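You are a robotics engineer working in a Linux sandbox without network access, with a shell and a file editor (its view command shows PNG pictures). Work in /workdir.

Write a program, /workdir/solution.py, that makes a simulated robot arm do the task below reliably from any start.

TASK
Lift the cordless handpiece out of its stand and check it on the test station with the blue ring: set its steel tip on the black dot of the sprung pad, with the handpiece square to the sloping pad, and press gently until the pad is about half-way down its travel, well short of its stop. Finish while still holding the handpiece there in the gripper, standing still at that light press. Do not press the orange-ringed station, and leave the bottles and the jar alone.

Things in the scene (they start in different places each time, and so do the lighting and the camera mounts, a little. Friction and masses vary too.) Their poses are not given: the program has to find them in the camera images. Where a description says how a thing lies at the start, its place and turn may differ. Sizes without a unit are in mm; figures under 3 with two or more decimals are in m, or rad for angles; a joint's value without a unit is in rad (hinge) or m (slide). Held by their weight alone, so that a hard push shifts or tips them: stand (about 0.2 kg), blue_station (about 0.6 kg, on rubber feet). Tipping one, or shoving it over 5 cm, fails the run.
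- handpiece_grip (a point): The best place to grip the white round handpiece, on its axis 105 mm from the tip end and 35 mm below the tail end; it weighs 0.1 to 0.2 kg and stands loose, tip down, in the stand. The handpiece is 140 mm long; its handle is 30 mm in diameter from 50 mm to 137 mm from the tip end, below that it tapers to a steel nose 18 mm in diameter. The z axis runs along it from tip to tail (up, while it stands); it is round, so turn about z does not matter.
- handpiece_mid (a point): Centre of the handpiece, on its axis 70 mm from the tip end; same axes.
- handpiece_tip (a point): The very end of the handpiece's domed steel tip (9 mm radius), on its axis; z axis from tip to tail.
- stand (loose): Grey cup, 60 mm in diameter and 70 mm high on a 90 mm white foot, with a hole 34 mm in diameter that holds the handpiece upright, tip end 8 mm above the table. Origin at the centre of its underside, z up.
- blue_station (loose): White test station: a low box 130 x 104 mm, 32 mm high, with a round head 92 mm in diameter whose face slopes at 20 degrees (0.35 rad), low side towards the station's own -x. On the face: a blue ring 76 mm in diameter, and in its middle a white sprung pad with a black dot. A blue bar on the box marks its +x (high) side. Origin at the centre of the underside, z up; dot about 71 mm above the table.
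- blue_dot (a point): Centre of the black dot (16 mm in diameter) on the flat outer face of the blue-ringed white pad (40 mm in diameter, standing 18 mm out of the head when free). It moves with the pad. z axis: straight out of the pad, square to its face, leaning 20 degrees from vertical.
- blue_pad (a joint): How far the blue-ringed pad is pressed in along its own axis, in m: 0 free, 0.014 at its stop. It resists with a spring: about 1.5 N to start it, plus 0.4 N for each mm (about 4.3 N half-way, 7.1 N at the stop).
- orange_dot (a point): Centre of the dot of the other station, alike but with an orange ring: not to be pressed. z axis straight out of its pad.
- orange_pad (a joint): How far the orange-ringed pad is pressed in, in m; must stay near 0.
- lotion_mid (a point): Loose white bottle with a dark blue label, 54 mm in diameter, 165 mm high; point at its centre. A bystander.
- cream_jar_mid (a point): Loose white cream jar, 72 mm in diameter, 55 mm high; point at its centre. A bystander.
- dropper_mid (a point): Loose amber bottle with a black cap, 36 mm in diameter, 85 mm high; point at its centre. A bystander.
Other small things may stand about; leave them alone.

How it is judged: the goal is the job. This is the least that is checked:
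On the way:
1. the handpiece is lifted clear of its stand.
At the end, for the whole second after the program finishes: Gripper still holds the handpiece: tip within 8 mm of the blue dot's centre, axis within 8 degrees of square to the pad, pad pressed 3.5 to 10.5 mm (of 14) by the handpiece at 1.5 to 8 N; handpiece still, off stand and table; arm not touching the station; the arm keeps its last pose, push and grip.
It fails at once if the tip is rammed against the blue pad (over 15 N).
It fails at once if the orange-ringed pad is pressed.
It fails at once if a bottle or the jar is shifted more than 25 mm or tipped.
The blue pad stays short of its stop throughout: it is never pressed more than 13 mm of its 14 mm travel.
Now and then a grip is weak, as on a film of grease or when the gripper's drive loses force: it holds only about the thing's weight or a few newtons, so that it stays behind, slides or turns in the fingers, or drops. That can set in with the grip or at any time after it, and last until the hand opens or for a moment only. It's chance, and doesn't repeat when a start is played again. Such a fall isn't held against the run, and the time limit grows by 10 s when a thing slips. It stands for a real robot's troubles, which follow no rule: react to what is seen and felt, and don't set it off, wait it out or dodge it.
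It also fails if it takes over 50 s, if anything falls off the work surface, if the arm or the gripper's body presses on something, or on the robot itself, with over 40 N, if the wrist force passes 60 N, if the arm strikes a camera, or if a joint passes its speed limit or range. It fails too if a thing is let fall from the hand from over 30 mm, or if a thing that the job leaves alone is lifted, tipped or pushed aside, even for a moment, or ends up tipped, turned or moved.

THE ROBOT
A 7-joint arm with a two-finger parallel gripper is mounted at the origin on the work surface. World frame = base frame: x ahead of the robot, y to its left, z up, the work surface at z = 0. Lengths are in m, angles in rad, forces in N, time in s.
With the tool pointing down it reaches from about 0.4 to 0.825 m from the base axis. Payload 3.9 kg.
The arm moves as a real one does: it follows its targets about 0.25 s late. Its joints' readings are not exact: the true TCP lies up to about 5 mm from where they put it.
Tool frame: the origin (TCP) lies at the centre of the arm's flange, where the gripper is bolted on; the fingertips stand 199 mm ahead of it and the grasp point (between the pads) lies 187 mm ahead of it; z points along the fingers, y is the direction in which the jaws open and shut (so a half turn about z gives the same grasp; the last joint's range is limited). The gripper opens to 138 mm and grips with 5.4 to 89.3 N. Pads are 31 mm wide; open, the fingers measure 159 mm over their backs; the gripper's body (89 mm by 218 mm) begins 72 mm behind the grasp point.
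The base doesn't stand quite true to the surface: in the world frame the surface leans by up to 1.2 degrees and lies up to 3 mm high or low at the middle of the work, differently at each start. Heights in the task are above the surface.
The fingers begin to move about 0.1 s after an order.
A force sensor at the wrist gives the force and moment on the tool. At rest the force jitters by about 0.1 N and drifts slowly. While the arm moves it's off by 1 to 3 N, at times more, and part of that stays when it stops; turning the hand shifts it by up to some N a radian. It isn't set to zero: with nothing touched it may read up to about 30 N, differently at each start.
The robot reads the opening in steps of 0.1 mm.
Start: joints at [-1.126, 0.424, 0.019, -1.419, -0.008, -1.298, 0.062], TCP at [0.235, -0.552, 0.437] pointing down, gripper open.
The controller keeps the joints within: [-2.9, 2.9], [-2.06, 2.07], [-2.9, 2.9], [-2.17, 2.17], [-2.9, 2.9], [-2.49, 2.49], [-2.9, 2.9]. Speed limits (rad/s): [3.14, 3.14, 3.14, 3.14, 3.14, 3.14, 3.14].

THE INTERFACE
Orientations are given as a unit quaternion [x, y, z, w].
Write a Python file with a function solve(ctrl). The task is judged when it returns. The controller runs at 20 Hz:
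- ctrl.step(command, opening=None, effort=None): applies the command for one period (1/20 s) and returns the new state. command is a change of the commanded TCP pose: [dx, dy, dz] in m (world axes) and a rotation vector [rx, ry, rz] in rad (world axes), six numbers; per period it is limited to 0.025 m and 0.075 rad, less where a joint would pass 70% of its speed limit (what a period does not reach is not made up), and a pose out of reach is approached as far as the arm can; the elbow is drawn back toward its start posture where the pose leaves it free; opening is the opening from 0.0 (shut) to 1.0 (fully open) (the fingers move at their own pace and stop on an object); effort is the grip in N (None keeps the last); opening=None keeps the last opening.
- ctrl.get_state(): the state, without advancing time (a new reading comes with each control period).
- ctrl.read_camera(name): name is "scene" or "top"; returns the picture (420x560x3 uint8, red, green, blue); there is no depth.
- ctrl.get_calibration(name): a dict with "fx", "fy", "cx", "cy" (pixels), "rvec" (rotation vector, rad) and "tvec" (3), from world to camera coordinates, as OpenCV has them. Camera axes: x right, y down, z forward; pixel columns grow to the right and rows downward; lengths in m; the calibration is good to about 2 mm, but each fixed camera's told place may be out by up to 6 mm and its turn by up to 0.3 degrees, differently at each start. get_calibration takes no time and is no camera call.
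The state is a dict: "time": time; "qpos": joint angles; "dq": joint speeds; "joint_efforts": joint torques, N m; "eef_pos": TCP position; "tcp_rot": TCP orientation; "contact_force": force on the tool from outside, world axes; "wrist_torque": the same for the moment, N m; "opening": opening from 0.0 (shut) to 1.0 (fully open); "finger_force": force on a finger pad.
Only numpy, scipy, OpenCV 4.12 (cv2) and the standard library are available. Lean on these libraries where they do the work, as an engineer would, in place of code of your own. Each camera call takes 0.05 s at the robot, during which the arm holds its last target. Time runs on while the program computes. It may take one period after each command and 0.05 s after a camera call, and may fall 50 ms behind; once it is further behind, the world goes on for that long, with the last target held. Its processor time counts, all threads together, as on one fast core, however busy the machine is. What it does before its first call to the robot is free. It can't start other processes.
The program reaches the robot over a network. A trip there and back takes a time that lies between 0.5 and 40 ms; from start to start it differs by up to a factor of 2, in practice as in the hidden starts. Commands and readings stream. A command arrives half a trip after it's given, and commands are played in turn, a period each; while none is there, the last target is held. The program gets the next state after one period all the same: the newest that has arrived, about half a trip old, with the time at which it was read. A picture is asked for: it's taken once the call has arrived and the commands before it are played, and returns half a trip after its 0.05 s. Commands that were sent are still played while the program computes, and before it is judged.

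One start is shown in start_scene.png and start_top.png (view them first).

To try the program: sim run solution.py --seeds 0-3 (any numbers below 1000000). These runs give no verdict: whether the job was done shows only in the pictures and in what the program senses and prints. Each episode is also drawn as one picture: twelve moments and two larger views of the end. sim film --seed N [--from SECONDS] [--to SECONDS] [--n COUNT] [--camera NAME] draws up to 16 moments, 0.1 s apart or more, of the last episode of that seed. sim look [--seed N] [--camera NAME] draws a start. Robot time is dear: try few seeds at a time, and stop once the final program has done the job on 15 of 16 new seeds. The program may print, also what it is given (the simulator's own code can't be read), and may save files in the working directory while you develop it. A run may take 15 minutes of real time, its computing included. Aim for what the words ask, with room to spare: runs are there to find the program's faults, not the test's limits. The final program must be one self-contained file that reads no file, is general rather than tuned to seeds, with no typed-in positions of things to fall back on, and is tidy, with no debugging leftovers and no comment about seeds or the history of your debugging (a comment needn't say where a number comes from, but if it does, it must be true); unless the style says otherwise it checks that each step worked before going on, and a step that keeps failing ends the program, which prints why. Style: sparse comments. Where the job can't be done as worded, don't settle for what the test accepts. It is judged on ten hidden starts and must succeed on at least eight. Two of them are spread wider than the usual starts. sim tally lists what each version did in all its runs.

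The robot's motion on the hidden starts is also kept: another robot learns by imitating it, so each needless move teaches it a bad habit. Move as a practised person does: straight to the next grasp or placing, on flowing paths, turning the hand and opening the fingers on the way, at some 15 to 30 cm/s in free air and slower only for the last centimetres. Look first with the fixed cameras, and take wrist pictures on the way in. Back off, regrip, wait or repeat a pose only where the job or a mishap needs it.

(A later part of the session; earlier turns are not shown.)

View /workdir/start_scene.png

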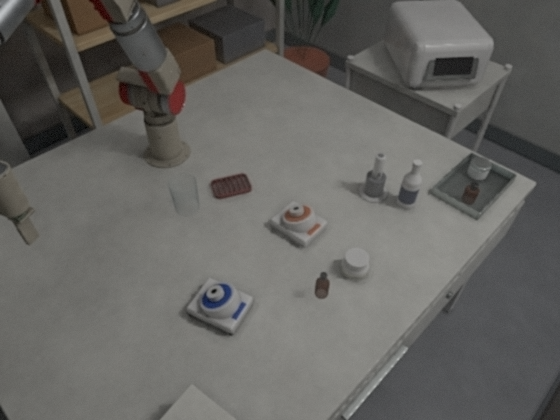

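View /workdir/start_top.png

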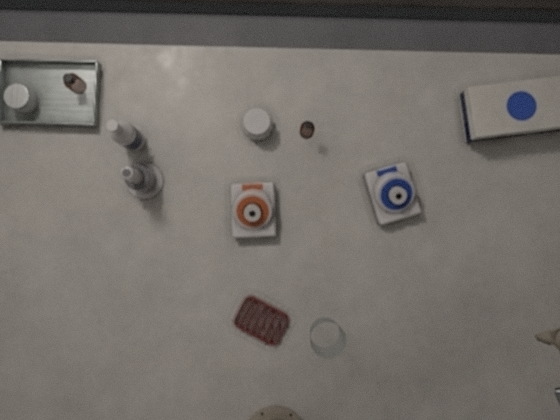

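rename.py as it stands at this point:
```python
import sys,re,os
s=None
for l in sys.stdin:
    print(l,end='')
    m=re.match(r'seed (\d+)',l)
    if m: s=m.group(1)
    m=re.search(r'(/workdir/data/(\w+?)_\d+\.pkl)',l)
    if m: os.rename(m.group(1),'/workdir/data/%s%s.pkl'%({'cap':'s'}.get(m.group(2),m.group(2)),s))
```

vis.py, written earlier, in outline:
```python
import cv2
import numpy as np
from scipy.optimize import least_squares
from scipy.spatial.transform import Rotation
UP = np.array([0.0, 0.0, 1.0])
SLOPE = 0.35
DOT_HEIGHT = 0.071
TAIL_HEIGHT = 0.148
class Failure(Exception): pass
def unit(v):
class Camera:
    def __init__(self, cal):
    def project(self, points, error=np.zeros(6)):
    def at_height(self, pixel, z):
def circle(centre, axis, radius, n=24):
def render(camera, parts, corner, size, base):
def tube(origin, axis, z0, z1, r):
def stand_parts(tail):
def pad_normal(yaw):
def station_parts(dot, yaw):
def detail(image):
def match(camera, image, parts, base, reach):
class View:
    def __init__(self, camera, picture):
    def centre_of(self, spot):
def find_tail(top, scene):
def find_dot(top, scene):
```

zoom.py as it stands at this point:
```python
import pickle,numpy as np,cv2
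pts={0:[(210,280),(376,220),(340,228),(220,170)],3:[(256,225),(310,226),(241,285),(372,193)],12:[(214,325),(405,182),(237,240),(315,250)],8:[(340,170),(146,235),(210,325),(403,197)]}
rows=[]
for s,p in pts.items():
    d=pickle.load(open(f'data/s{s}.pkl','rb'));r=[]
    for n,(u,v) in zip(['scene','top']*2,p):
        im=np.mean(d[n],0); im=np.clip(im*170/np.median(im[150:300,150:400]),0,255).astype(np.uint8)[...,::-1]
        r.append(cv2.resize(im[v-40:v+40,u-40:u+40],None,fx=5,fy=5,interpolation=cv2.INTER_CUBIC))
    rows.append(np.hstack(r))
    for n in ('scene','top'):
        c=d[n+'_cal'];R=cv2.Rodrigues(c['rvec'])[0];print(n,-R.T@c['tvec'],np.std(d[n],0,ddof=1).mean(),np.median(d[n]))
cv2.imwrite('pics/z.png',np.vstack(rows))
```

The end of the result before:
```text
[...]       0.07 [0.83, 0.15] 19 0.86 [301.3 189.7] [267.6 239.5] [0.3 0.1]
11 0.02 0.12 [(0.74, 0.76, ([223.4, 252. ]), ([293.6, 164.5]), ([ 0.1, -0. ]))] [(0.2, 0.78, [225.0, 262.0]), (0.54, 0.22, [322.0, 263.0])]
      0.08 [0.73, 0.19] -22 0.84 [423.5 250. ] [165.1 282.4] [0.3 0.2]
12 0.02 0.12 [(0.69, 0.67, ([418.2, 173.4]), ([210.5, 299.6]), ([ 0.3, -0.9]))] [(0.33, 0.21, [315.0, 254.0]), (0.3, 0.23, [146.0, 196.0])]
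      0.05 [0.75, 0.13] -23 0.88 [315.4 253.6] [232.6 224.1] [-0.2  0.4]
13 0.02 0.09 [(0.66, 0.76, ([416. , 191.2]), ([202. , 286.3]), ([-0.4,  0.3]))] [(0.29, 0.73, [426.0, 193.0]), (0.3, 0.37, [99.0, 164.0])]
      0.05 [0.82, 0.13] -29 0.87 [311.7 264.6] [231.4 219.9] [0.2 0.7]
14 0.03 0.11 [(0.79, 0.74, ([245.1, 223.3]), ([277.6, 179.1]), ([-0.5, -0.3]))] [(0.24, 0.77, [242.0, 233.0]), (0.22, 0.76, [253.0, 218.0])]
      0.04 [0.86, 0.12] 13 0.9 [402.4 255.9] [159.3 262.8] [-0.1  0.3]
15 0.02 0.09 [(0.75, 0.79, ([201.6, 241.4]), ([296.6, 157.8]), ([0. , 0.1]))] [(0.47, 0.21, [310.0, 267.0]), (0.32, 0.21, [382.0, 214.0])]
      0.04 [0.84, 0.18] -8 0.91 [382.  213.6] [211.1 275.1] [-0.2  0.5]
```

```bash
cd /workdir; cat > logwrap.py <<'E'

import pickle as _p, time as _t, traceback as _tb
_solve = solve
class _Log:
    def __init__(s, c): s.c=c; s.states=[]; s.cmds=[]; s.pics=[]; s.cal={}
    def step(s, command, opening=None, effort=None):
        st=s.c.step(command, opening=opening, effort=effort); s.states.append(st); s.cmds.append((np.array(command),opening,effort)); return st
    def get_state(s): return s.c.get_state()
    def read_camera(s, n):
        a=s.c.get_state(); im=s.c.read_camera(n); s.pics.append((n,im,a,s.c.get_state())); return im
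    def get_calibration(s, n): s.cal[n]=s.c.get_calibration(n); return s.cal[n]
NOTES=[]
def solve(ctrl):
    L=_Log(ctrl)
    try: _solve(L)
    except Exception: _tb.print_exc(file=__import__('sys').stdout)
    print('end time %.2f'%ctrl.get_state()['time'])
    for _ in range(20):
        L.step(np.zeros(6))
    L.read_camera('scene'); L.read_camera('top')
    fn='/workdir/data/run_%d.pkl'%_t.time_ns()
    _p.dump(dict(states=L.states,cmds=L.cmds,pics=L.pics,cal=L.cal,notes=NOTES),open(fn,'wb')); print(fn)
E
cat > explore_body.py <<'E'

def locate(views, pixels, heights):
    def res(v):
        err=v[:12].reshape(2,6); plane=v[12:15]; pts=v[15:].reshape(-1,3)
        r=[(err/([.003]*3+[.0025]*3)).ravel(), plane/[.002,.009,.009]]
        for view,e,px in zip(views,err,pixels): r.append(((view.camera.project(pts,e)-px)/.4).ravel())
        r.append((pts[:,2]-heights-plane[0]-(pts[:,:2]-[.55,0])@plane[1:])/.001)
        return np.concatenate(r)
    x0=np.r_[np.zeros(15),np.ravel([views[0].camera.at_height(p,h) for p,h in zip(pixels[0],heights)])]
    x=least_squares(res,x0,method='lm').x
    return x[15:].reshape(-1,3),x[:15]

def solve(ctrl):
    np.set_printoptions(precision=4,suppress=True)
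    st=ctrl.get_state()
    top,sc=[View(Camera(ctrl.get_calibration(n)),ctrl.read_camera(n)) for n in('top','scene')]
    t=find_tail(top,sc)[0]; d=find_dot(top,sc)
    ds=d[4] if np.linalg.norm(d[4]-d[5])<2 else d[5]
    (tail,dot),x=locate([top,sc],np.array([[t[2],d[3]],[t[3],ds]]),np.array([TAIL_HEIGHT,DOT_HEIGHT]))
    n=pad_normal(np.radians(d[1])); print(tail,dot,n,x); NOTES.append((tail,dot,n,x))
    st=ctrl.get_state()
    S=dict(p=np.array(st['eef_pos']),R=Rotation.from_quat(st['tcp_rot']),st=st)
    def step(p,R,**k):
        S['st']=ctrl.step(np.r_[p-S['p'],(R*S['R'].inv()).as_rotvec()],**k);S['p']=p;S['R']=R
    def go(g,R,T,**k):
        g0=S['p']+S['R'].apply([0,0,.187]);R0=S['R'];w=(R*R0.inv()).as_rotvec();N=int(T*20)
        for i in range(1,N+1):
            u=i/N;u=u*u*(3-2*u);Ri=Rotation.from_rotvec(w*u)*R0
            step(g0+(g-g0)*u-Ri.apply([0,0,.187]),Ri,**k)
    def hold(N,**k):
        for _ in range(N): step(S['p'],S['R'],**k)
    def snap(): ctrl.read_camera('scene');ctrl.read_camera('top')
    def trim(g,R):
        st=S['st'];Rm=Rotation.from_quat(st['tcp_rot']);gm=st['eef_pos']+Rm.apply([0,0,.187])
        print('err',g-gm,(R*Rm.inv()).as_rotvec());return g-gm,R*Rm.inv()
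    D=Rotation.from_quat([1,0,0,0]);grip=tail-.035*UP
    go(grip+.1*UP,D,2.8,opening=.55);hold(14);snap();e,E=trim(grip+.1*UP,D)
    go(grip+e,E*D,1.);hold(14);snap();trim(grip,D)
    hold(20,opening=0,effort=30);snap();print('open',S['st']['opening']*138,S['st']['finger_force'])
    go(grip+e+.11*UP,E*D,1.);hold(14);snap()
    R=Rotation.align_vectors([n],[UP])[0]*D
    go(dot+n*.135+e+.02*UP,E*R,2.);hold(10);snap()
    go(dot+n*.125+e,E*R,.6);hold(14);snap();trim(dot+n*.125,R)
    F0=np.array(S['st']['contact_force'])
    for i in range(100):
        step(S['p']-n*.0005,S['R'])
        if (S['st']['contact_force']-F0)@n>3.2: break
    hold(14);print('F',S['st']['contact_force']-F0);trim(dot+n*.098,R);snap()
E
cat vis.py explore_body.py logwrap.py > explore.py; sim run explore.py --seeds 0-3 | python3 rename.py; ls pics
```

```text
seed 0: ran (19.3 s, 0.21 s of it while the program computed)
  peaks (forces smoothed over 0.04 s; joint_speed as a share of its limit): {'wrist_N': 4.15, 'joint_speed': 0.16}
  printed:
    [ 0.541  -0.241   0.1472] [0.6561 0.1287 0.0733] [-0.3332 -0.081   0.9394] [-0.0025  0.      0.0008 -0.0001 -0.0019 -0.0002  0.0025 -0.     -0.0028
      0.0017  0.0023  0.0012  0.0009  0.0031  0.0061]
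    err [ 0.0036  0.0031 -0.0096] [0.0053 0.0142 0.0131]
    err [ 0.0003 -0.0004  0.0002] [-0.0006 -0.0002  0.0001]
    open 29.622154382904487 29.753093932304182
    err [ 0.0001 -0.0001 -0.0006] [-0.005  -0.001   0.0022]
    F [-2.5338 -0.2364  4.1752]
    err [-0.0013 -0.0004  0.0012] [-0.0053  0.0004  0.0022]
    end time 16.82
    /workdir/data/run_1799214231144706021.pkl
seed 1: ran (19.74 s, 0.18 s of it while the program computed)
  peaks (forces smoothed over 0.04 s; joint_speed as a share of its limit): {'wrist_N': 4.68, 'joint_speed': 0.2}
  printed:
    [0.5359 0.101  0.1465] [ 0.5628 -0.1576  0.0704] [-0.3418  0.0279  0.9394] [ 0.0012 -0.0018  0.0003  0.0014  0.0008  0.0005 -0.0012  0.0018  0.002
     -0.0021 -0.0014 -0.0002 -0.001   0.0003 -0.0023]
    err [-0.0014  0.0081 -0.0095] [0.0102 0.0112 0.0085]
    err [ 0.0005 -0.0071  0.0004] [-0.0036  0.0023 -0.0122]
    open 29.483733100741386 29.769449200416602
    err [-0.0004 -0.0072 -0.0012] [-0.003   0.0042 -0.0098]
    F [-2.3037  0.105   4.1107]
    err [-0.0021 -0.007   0.0035] [-0.003   0.0041 -0.0097]
    end time 17.24
    /workdir/data/run_1799214232219305087.pkl
seed 2: ran (19.71 s, 0.2 s of it while the program computed)
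  peaks (forces smoothed over 0.04 s; joint_speed as a share of its limit): {'wrist_N': 3.61, 'joint_speed': 0.23}
  printed:
    [0.5385 0.1854 0.1489] [0.6339 0.0447 0.0719] [-0.3129  0.1403  0.9394] [-0.0018  0.0004 -0.0003 -0.0003 -0.0014 -0.0004  0.0018 -0.0004 -0.0012
      0.0008  0.0014  0.001   0.0007  0.0009  0.001 ]
    err [ 0.0017  0.0094 -0.0098] [0.0075 0.0154 0.0171]
    err [ 0.0026 -0.0061  0.0007] [-0.0021 -0.0011 -0.0111]
    open 29.622154382904487 29.719973359024152
    err [ 0.0012 -0.0063 -0.0014] [-0.0038  0.0024 -0.0119]
    F [-1.3772  0.7773  3.7876]
    err [-0.0001 -0.006   0.003 ] [-0.0049  0.0021 -0.012 ]
    end time 17.21
    /workdir/data/run_1799214233213416358.pkl
seed 3: ran (19.35 s, 0.19 s of it while the program computed)
  peaks (forces smoothed over 0.04 s; joint_speed as a share of its limit): {'wrist_N': 3.43, 'joint_speed': 0.15}
  printed:
    [ 0.5103 -0.0566  0.1476] [ 0.5901 -0.2001  0.0717] [-0.3253  0.1084  0.9394] [ 0.0003  0.0002 -0.0005 -0.0005  0.0002 -0.0003 -0.0003 -0.0002  0.0009
     -0.0002 -0.0006  0.0001 -0.0002  0.0019 -0.0028]
    err [ 0.0069  0.0033 -0.0004] [ 0.0064 -0.0028  0.0135]
    err [ 0.0008 -0.0004  0.0003] [-0.0008 -0.0013 -0.    ]
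    open 29.76057566506759 29.59697560800123
    err [-0.0001 -0.0004 -0.0001] [-0.0056  0.0018  0.0013]
    F [-1.6335  0.0444  4.2733]
    err [-0.0004  0.0001  0.0008] [-0.0054  0.0019  0.0018]
    end time 16.85
    /workdir/data/run_1799214231387682186.pkl
seed 0 drawn, picture: /workdir/pics/film_20_0.png
seed 1 drawn, picture: /workdir/pics/film_20_1.png
seed 2 drawn, picture: /workdir/pics/film_20_2.png
seed 3 drawn, picture: /workdir/pics/film_20_3.png
4 run
film_20_0.png
film_20_1.png
film_20_2.png
film_20_3.png
look_1.png
m_scene0.png
m_scene1.png
m_top0.png
m_top1.png
z.png
```

View /workdir/pics/film_20_1.png

```bash
cd /workdir; python3 -c "import matplotlib; print(matplotlib.__version__)"; cat > zr.py <<'E'
import pickle,sys
from vis import *
for n in ('scene','top'):
  rows=[]
  for s in range(4):
    d=pickle.load(open(f'data/run{s}.pkl','rb'));cam=Camera(d['cal'][n]);r=[]
    for nm,im,a,b in d['pics'][2:-2]:
        if nm!=n: continue
        g=b['eef_pos']+Rotation.from_quat(b['tcp_rot']).apply([0,0,.2])
        c=cam.project(g);w=(90,130) if n=='scene' else (130,130)
        p=cv2.getRectSubPix(im,w,tuple(np.rint(c)+.5))[...,::-1]*1.6
        f=3 if n=='scene' else 2
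        r.append(cv2.resize(p,None,fx=f,fy=f,interpolation=cv2.INTER_CUBIC))
    rows.append(np.hstack(r))
  cv2.imwrite(f'pics/z_{n}.png',np.clip(np.vstack(rows),0,255).astype(np.uint8))
E
python3 zr.py
```

View /workdir/pics/z_scene.png

View /workdir/pics/z_top.png

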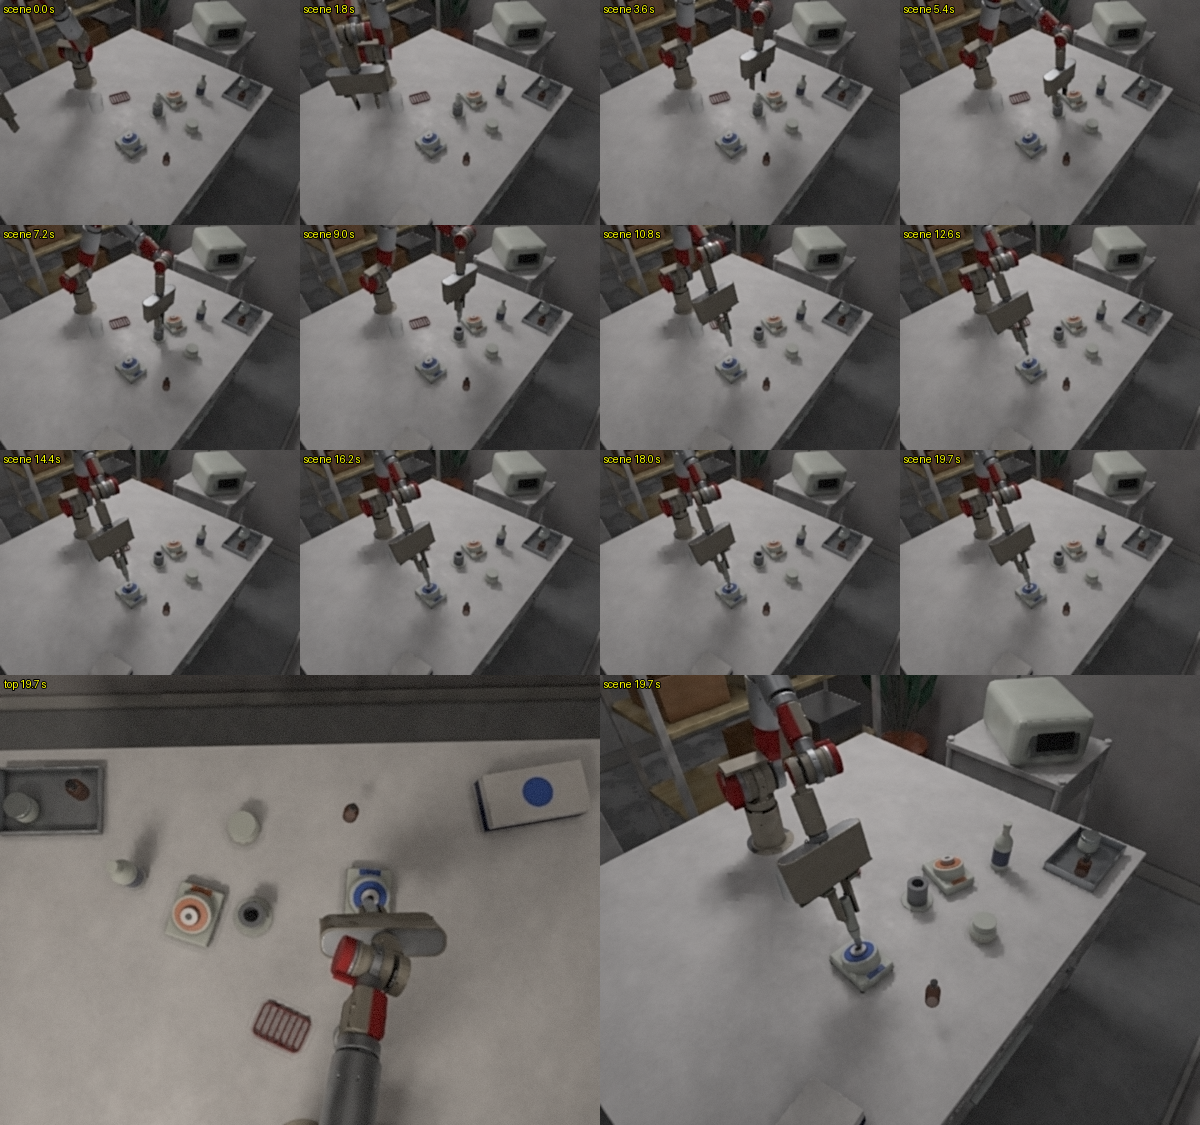

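```text
Traceback (most recent call last):
  File "<string>", line 1, in <module>
    import matplotlib; print(matplotlib.__version__)
    ^^^^^^^^^^^^^^^^^
ModuleNotFoundError: No module named 'matplotlib'
```

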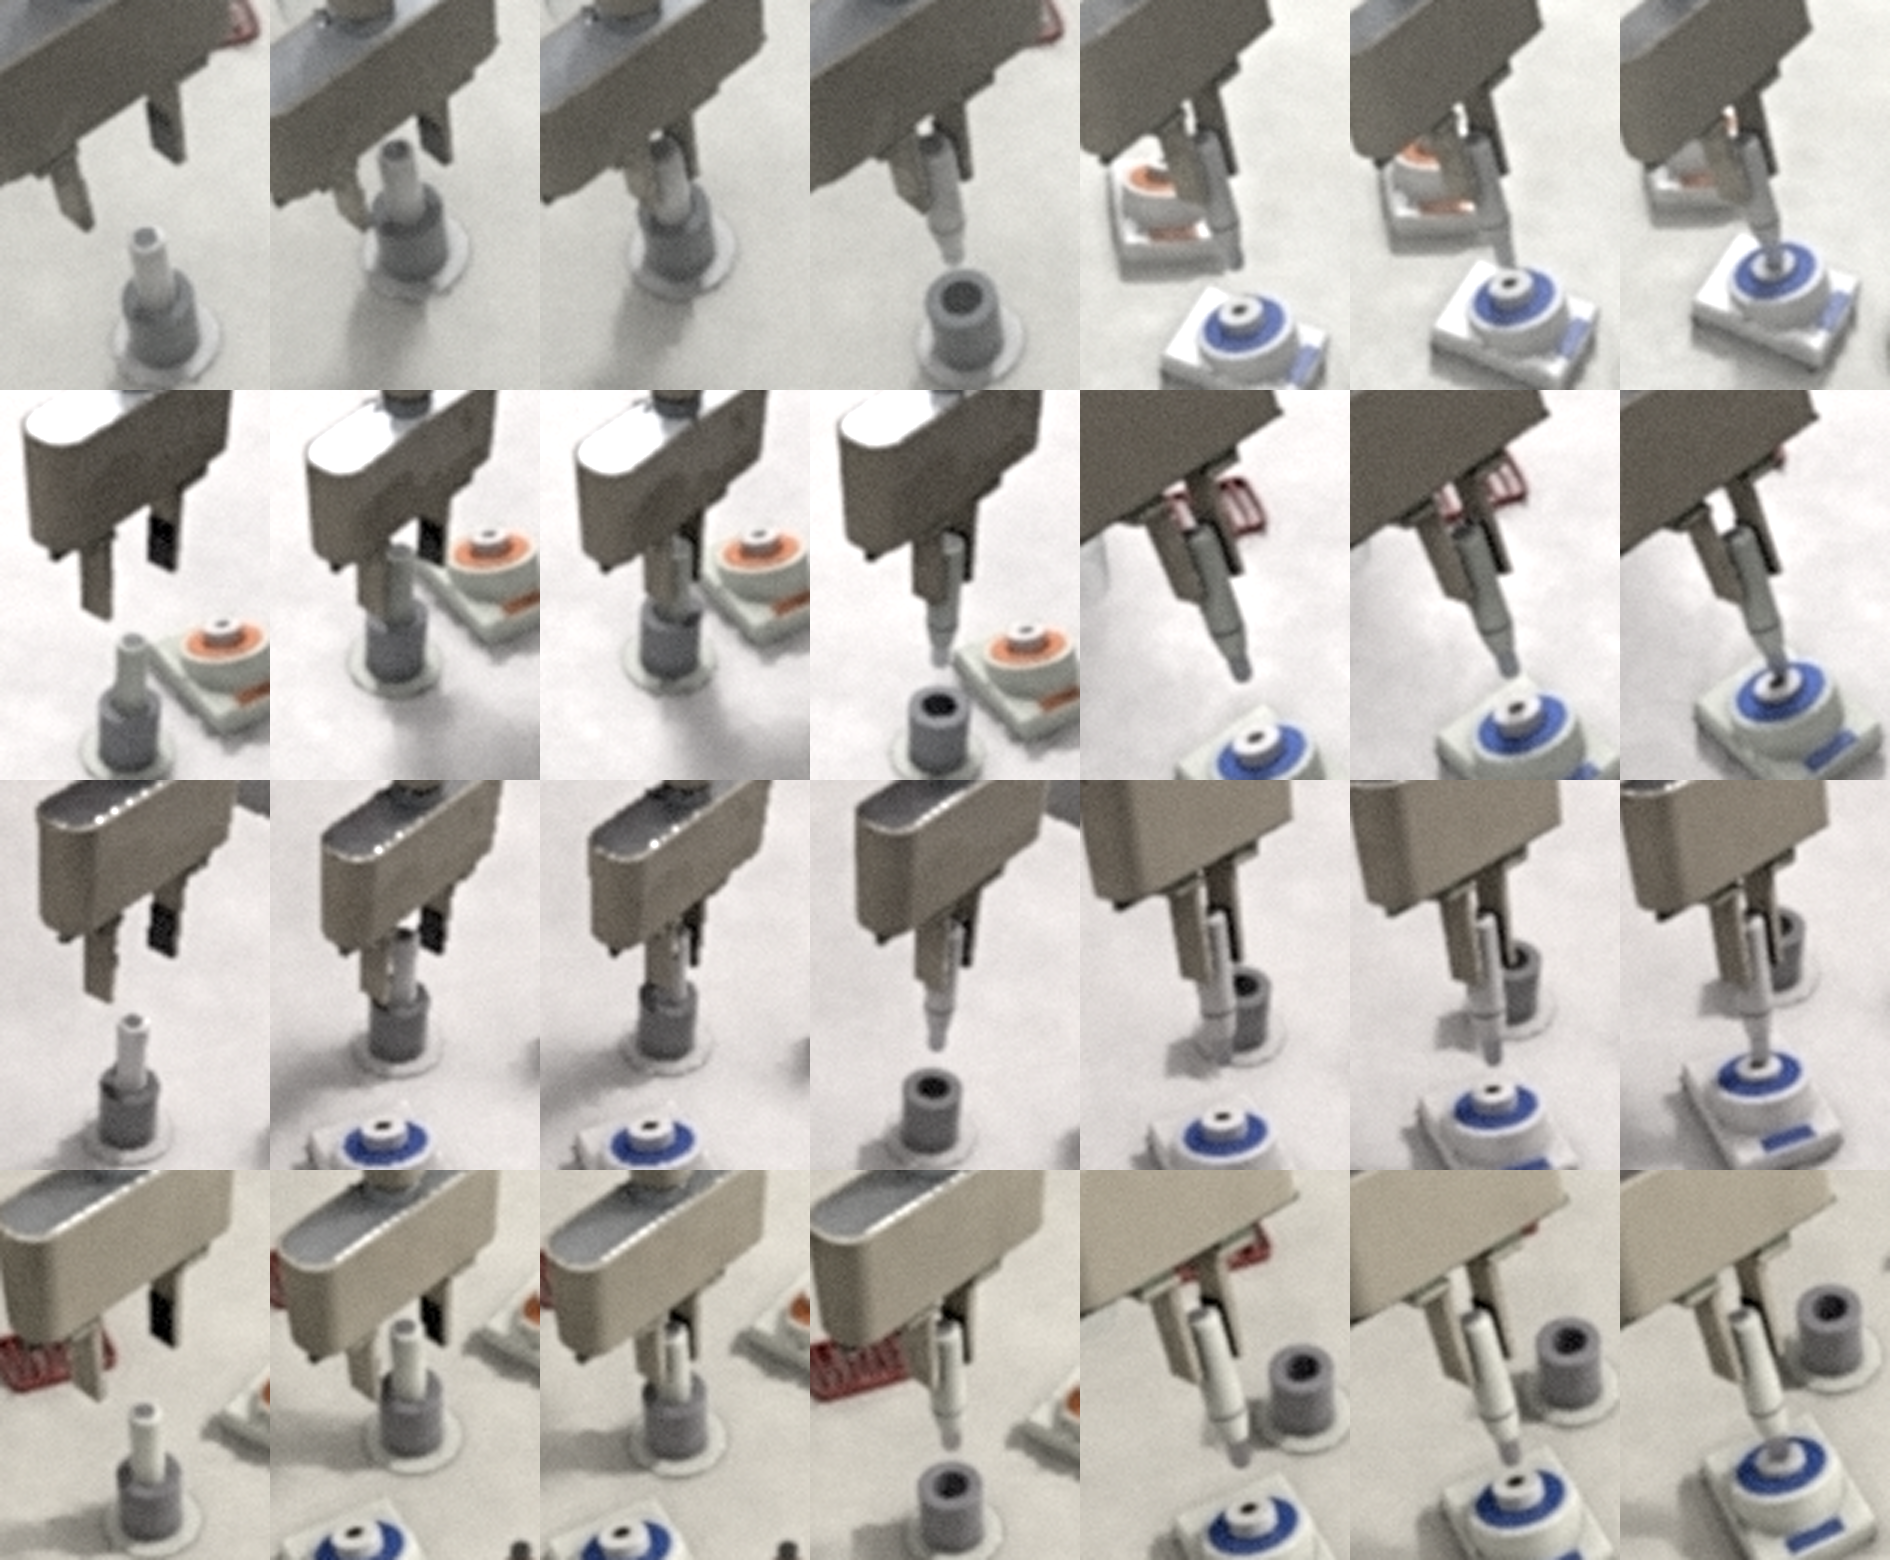

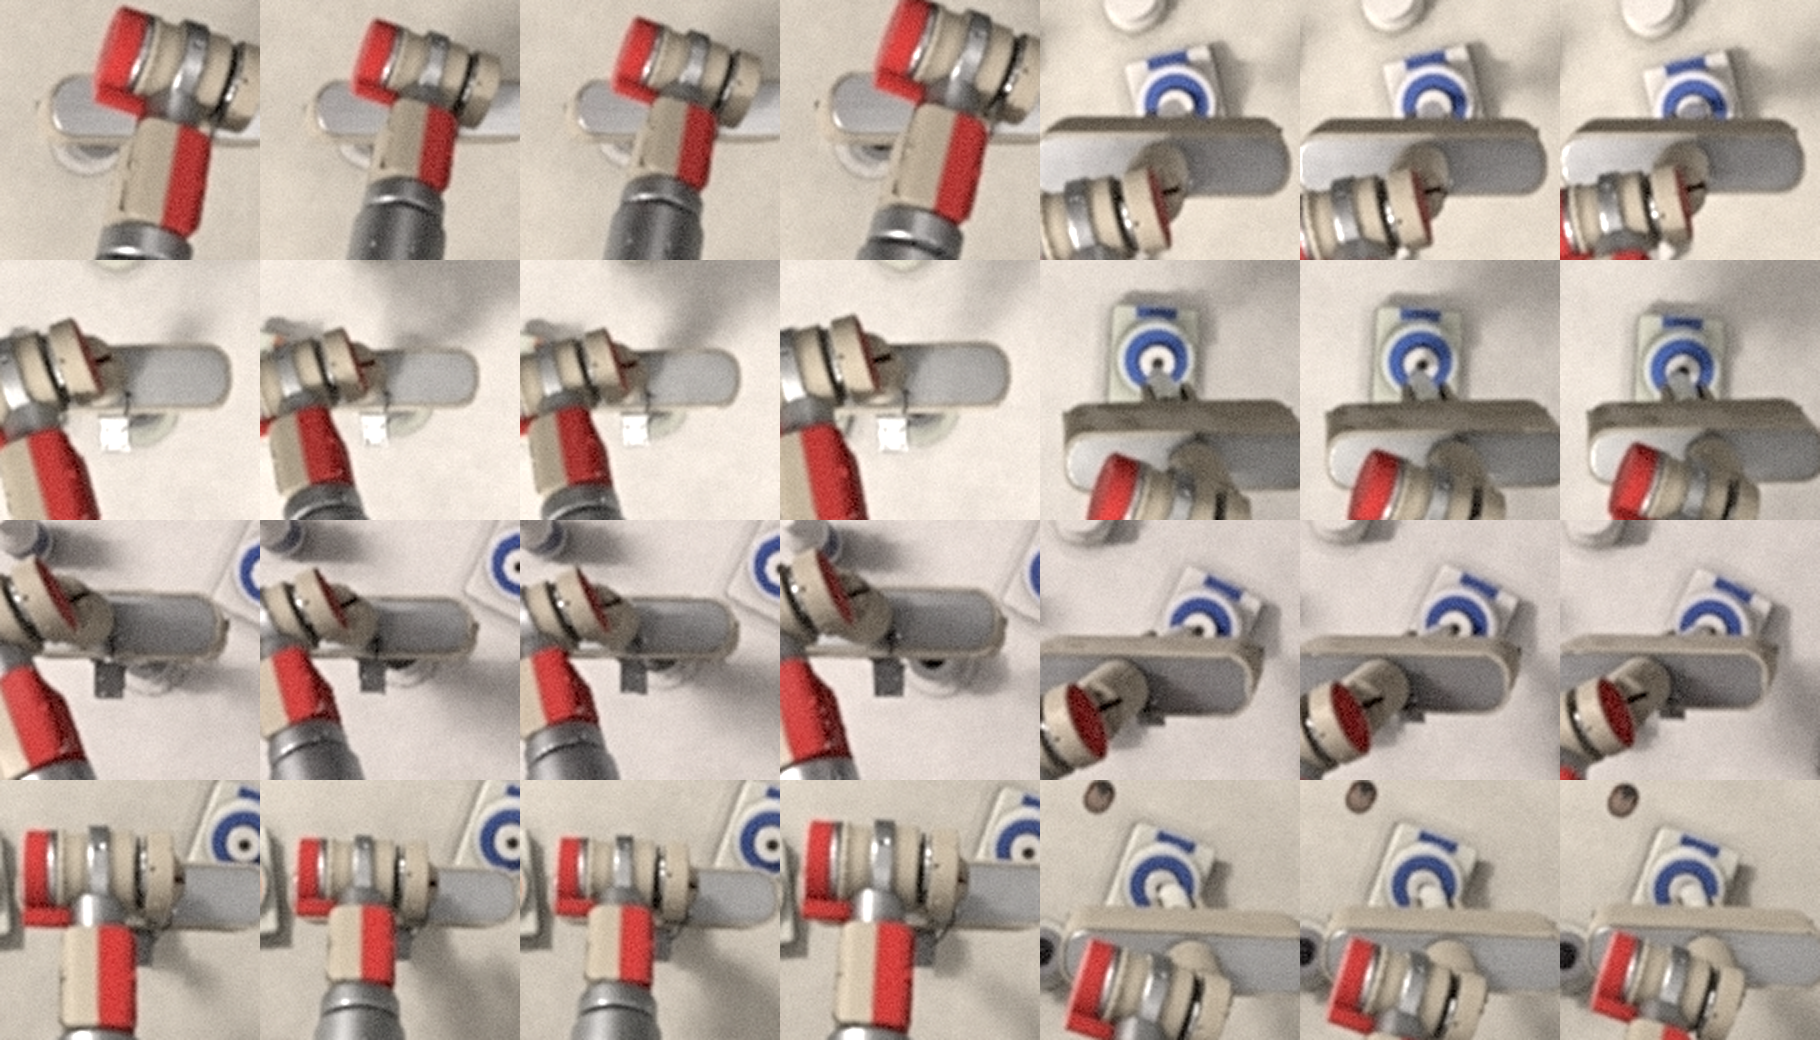

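```bash
cd /workdir; cat > plot.py <<'E'
import numpy as np,cv2
def plot(t,Y,title,w=900,h=260,lim=None):
    im=np.full((h,w,3),255,np.uint8);Y=np.array(Y).reshape(len(t),-1);lo,hi=lim or (Y.min(),Y.max()+1e-9)
    X=lambda x:(45+(x-t[0])/(t[-1]-t[0])*(w-50));V=lambda y:h-15-(y-lo)/(hi-lo)*(h-30)
    st=10**np.floor(np.log10((hi-lo)/3));st*=2 if (hi-lo)/st>12 else 1
    for y in np.arange(np.ceil(lo/st)*st,hi,st):
        cv2.line(im,(45,int(V(y))),(w,int(V(y))),(220,)*3);cv2.putText(im,'%.3g'%round(y,9),(0,int(V(y))+4),0,.35,(0,0,0))
    for x in range(int(t[0])+1,int(t[-1])+1):
        cv2.line(im,(int(X(x)),0),(int(X(x)),h-15),(220,)*3);cv2.putText(im,str(x),(int(X(x))-4,h-3),0,.35,(0,0,0))
    for y,c in zip(Y.T,[(0,0,255),(0,160,0),(255,0,0),(0,0,0),(200,0,200),(0,180,220),(200,200,0)]):
        cv2.polylines(im,[np.c_[X(np.array(t)),V(y)].astype(np.int32)],False,c,1,cv2.LINE_AA)
    cv2.putText(im,title,(50,12),0,.45,(0,0,0));return im
E
cat > pl.py <<'E'
import pickle,sys
from plot import *
from scipy.spatial.transform import Rotation as Ro
rows=[]
for s in sys.argv[1:]:
    d=pickle.load(open(f'data/run{s}.pkl','rb'));S=d['states'];t=np.array([x['time'] for x in S]);g=lambda k:np.array([x[k] for x in S])
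    c=np.cumsum([x[0][:3] for x in d['cmds']],0)+d['pics'][1][3]['eef_pos']
    p=g('eef_pos');lag=np.array([np.interp(t-.25,t,c[:,i]) for i in range(3)]).T
    rows.append(np.hstack([plot(t,(p-lag)*1e3,s+' meas - lagged cmd mm'),plot(t,g('contact_force')-S[0]['contact_force'],'F')]))
    if len(sys.argv)<4: rows.append(np.hstack([plot(t,g('qpos'),'q'),plot(t,np.c_[g('opening')*138,g('finger_force')],'grip')]))
cv2.imwrite('pics/z.png',np.vstack(rows))
E
python3 pl.py 0 1 2 3; python3 - <<'E'
import pickle,numpy as np
np.set_printoptions(precision=4,suppress=True,linewidth=200)
d=pickle.load(open('/workdir/data/run1.pkl','rb'))
for s in d['states'][50:135:3]: print('%.2f'%s['time'],s['eef_pos'],s['qpos'],'%.1f %.1f'%(s['opening']*138,s['finger_force']))
E
```

View /workdir/pics/z.png

```text
2.90 [0.5009 0.04   0.4117] [-0.1541  0.2178  0.3699 -1.7848 -0.0993 -1.1495  0.3507] 75.9 0.0
3.05 [0.5131 0.0682 0.4105] [-0.1007  0.247   0.3747 -1.7507 -0.1121 -1.1568  0.3607] 75.9 0.0
3.20 [0.5231 0.089  0.4098] [-0.0603  0.2714  0.3747 -1.7203 -0.1205 -1.1618  0.3647] 75.9 0.0
3.35 [0.531  0.0998 0.409 ] [-0.0341  0.2885  0.3659 -1.6985 -0.1225 -1.1576  0.3648] 75.9 0.0
3.50 [0.5335 0.0995 0.4083] [-0.0166  0.2966  0.3445 -1.6881 -0.1226 -1.1642  0.36  ] 75.9 0.0
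3.65 [0.5346 0.0951 0.4081] [-0.003   0.3003  0.3176 -1.6823 -0.1183 -1.1679  0.3543] 75.9 0.0
3.80 [0.5354 0.0929 0.408 ] [ 0.0044  0.3026  0.3024 -1.6781 -0.1125 -1.1692  0.3486] 75.9 0.0
4.13 [0.5341 0.1062 0.4081] [ 0.0454  0.3053  0.2795 -1.6724 -0.1008 -1.1651  0.3384] 75.9 0.0
4.28 [0.5345 0.1068 0.4074] [ 0.0496  0.3069  0.2747 -1.6719 -0.0986 -1.162   0.3362] 75.9 0.0
4.43 [0.5375 0.1034 0.4032] [ 0.0578  0.314   0.2556 -1.6726 -0.0965 -1.1451  0.3338] 75.9 0.0
4.58 [0.5372 0.1012 0.387 ] [ 0.0701  0.3292  0.235  -1.6937 -0.0942 -1.1128  0.3323] 75.9 0.0
4.73 [0.5367 0.1016 0.3651] [ 0.0842  0.3512  0.2182 -1.7212 -0.0927 -1.0675  0.3316] 75.9 0.0
4.88 [0.5369 0.1032 0.3421] [ 0.0987  0.3769  0.2029 -1.7468 -0.0916 -1.0177  0.3312] 75.9 0.0
5.03 [0.5369 0.1045 0.3214] [ 0.1119  0.4016  0.1885 -1.7682 -0.0902 -0.973   0.33  ] 75.9 0.0
5.18 [0.5362 0.1068 0.3071] [ 0.1235  0.4193  0.1786 -1.7822 -0.0874 -0.9426  0.3275] 75.9 0.0
5.33 [0.5357 0.1107 0.3013] [ 0.1332  0.427   0.1743 -1.7868 -0.0832 -0.9294  0.3235] 75.9 0.0
5.48 [0.5357 0.1091 0.2995] [ 0.1412  0.43    0.1601 -1.7872 -0.0785 -0.9252  0.3187] 75.9 0.0
5.63 [0.5354 0.1075 0.2986] [ 0.1482  0.4318  0.1476 -1.7872 -0.0734 -0.9239  0.3141] 75.9 0.0
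5.97 [0.534  0.1075 0.2973] [ 0.164   0.4343  0.1274 -1.7871 -0.0638 -0.9234  0.3053] 75.9 0.0
6.12 [0.5338 0.1075 0.297 ] [ 0.1669  0.4348  0.1234 -1.7871 -0.0618 -0.9234  0.3035] 68.4 0.0
6.27 [0.535  0.1065 0.2981] [ 0.1699  0.4352  0.1171 -1.7834 -0.0603 -0.9237  0.3022] 31.0 28.5
6.42 [0.5356 0.1059 0.2983] [ 0.173   0.4363  0.1104 -1.7809 -0.0553 -0.9236  0.2978] 29.5 29.8
6.57 [0.5357 0.1062 0.2983] [ 0.1792  0.4374  0.1029 -1.7792 -0.0516 -0.9237  0.2941] 29.5 29.8
6.72 [0.5357 0.1062 0.2983] [ 0.1845  0.4383  0.0958 -1.7777 -0.0478 -0.9238  0.2905] 29.5 29.8
6.87 [0.5357 0.1062 0.2984] [ 0.1895  0.4392  0.089  -1.7764 -0.0442 -0.9239  0.2872] 29.5 29.8
7.20 [0.5358 0.1066 0.2984] [ 0.1987  0.4408  0.0773 -1.7739 -0.038  -0.9238  0.2815] 29.5 29.8
7.35 [0.536  0.1071 0.2988] [ 0.2015  0.441   0.0746 -1.7725 -0.0361 -0.9241  0.2799] 29.5 29.8
7.50 [0.5364 0.1076 0.3025] [ 0.2048  0.4393  0.0711 -1.7641 -0.0332 -0.9406  0.2773] 29.5 29.8
7.65 [0.5364 0.1078 0.3188] [ 0.2078  0.4207  0.0674 -1.7455 -0.0294 -0.9763  0.274 ] 29.5 29.8
```

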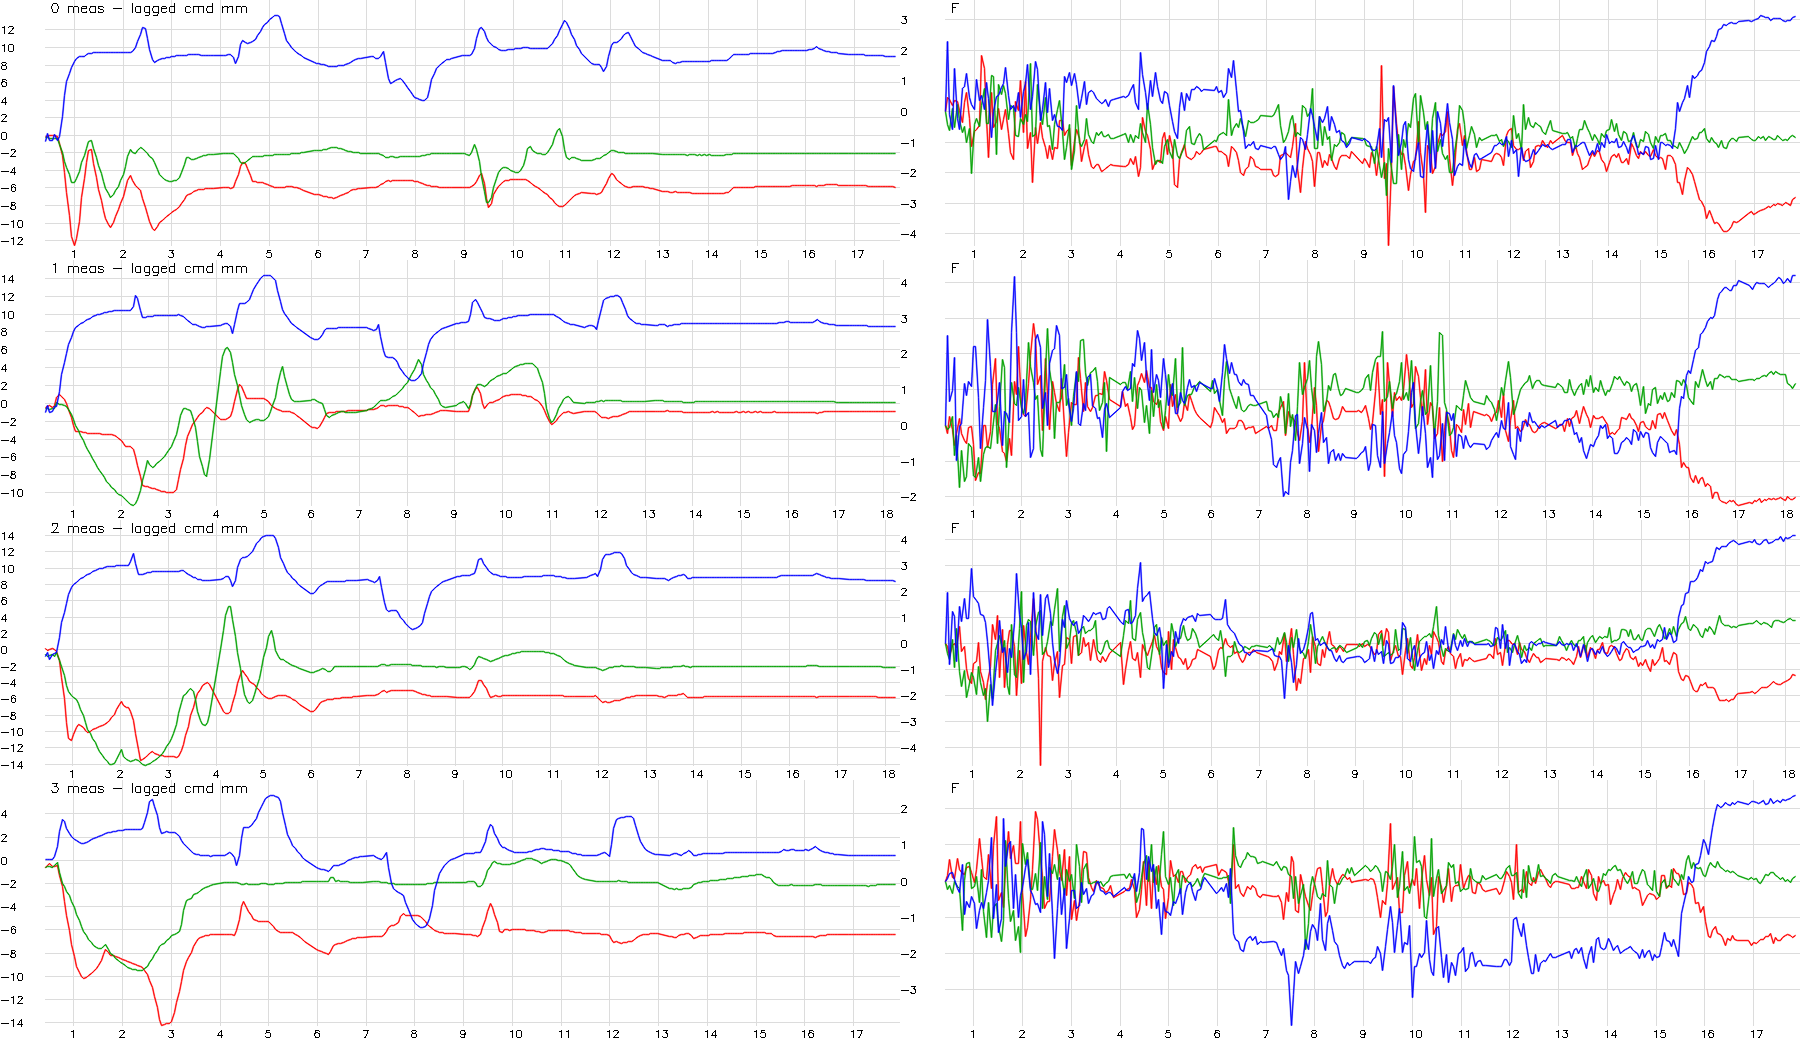

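```bash
cd /workdir; cat > zt.py <<'E'
import pickle,sys
from vis import *
rows=[]
for s in range(4):
    d=pickle.load(open(f'data/run{s}.pkl','rb'));cam=Camera(d['cal']['scene']);r=[];err=d['notes'][0][3][6:12]
    P=[p for p in d['pics'] if p[0]=='scene'];bg=P[0][1].astype(np.float32)
    for nm,im,a,b in P[4:7]:
        R=Rotation.from_quat(b['tcp_rot']);tip=b['eef_pos']+R.apply([0,0,.292]);ax=R.apply([0,0,-1])
        c=np.rint(cam.project(tip+.03*ax,err))-[16,22];c=c.astype(int)
        A=im[c[1]:c[1]+45,c[0]:c[0]+33].astype(np.float32);B=bg[c[1]:c[1]+45,c[0]:c[0]+33]
        for k,p in enumerate((A*1.6,128+250*np.log((A+5)/(B+5)))):
            p=cv2.resize(np.clip(p[...,::-1],0,255).astype(np.uint8),None,fx=9,fy=9,interpolation=cv2.INTER_CUBIC)
            if k==0:
              for z,rr in((0,.0003),(.009,.009),(.02,.009),(.05,.015)):
                for q in (cam.project(circle(tip+z*ax,ax,rr),err)-c+.5)*9-.5: cv2.circle(p,tuple(q.round().astype(int).tolist()),1,(0,0,255),-1)
            r.append(p)
    rows.append(np.hstack(r))
cv2.imwrite('pics/z.png',np.vstack(rows))
E
python3 zt.py; sim film --seed 1 --camera foo; python3 - <<'E'
import pickle,numpy as np
from scipy.spatial.transform import Rotation as Ro
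from scipy.optimize import least_squares
S=sum([pickle.load(open(f'/workdir/data/run{s}.pkl','rb'))['states'][::10] for s in range(4)],[])
def fk(q,L):
    R=Ro.identity();p=np.zeros(3)
    for i,(a,sg) in enumerate(zip('zyzyzyz',[1,1,1,-1,1,-1,1])):
        R=R*Ro.from_euler(a,sg*q[i]);p=p+R.apply(L[i])
    return p,R
print(fk(S[0]['qpos'],np.zeros((7,3)))[1].as_quat(),S[0]['tcp_rot'],fk([-1.126, 0.424, 0.019, -1.419, -0.008, -1.298, 0.062],np.zeros((7,3)))[1].as_quat())
def mk(v):
    L=np.zeros((7,3));L[0]=[v[4],v[7],v[0]];L[2]=[v[5],0,v[1]];L[4]=[v[6],v[8],v[2]];L[6,2]=v[3];return L
r=least_squares(lambda v:np.concatenate([fk(s['qpos'],mk(v))[0]-s['eef_pos'] for s in S]),[.3,.4,.4,.1,0,0,0,0,0]);print(r.x.round(4),np.abs(r.fun).max())
E
```

View /workdir/pics/z.png

```text
[ 0.54578519  0.83788201  0.00660637 -0.00534875] [ 0.83788201 -0.54578519 -0.00534875 -0.00660637] [ 5.51587186e-01  8.34117175e-01 -1.18819997e-04  3.17480336e-04]
[ 0.2362  0.4942  0.3997  0.1308  0.0006  0.0148  0.0087  0.0383 -0.0714] 0.006149329270848158
refused: cameras: scene, top
```

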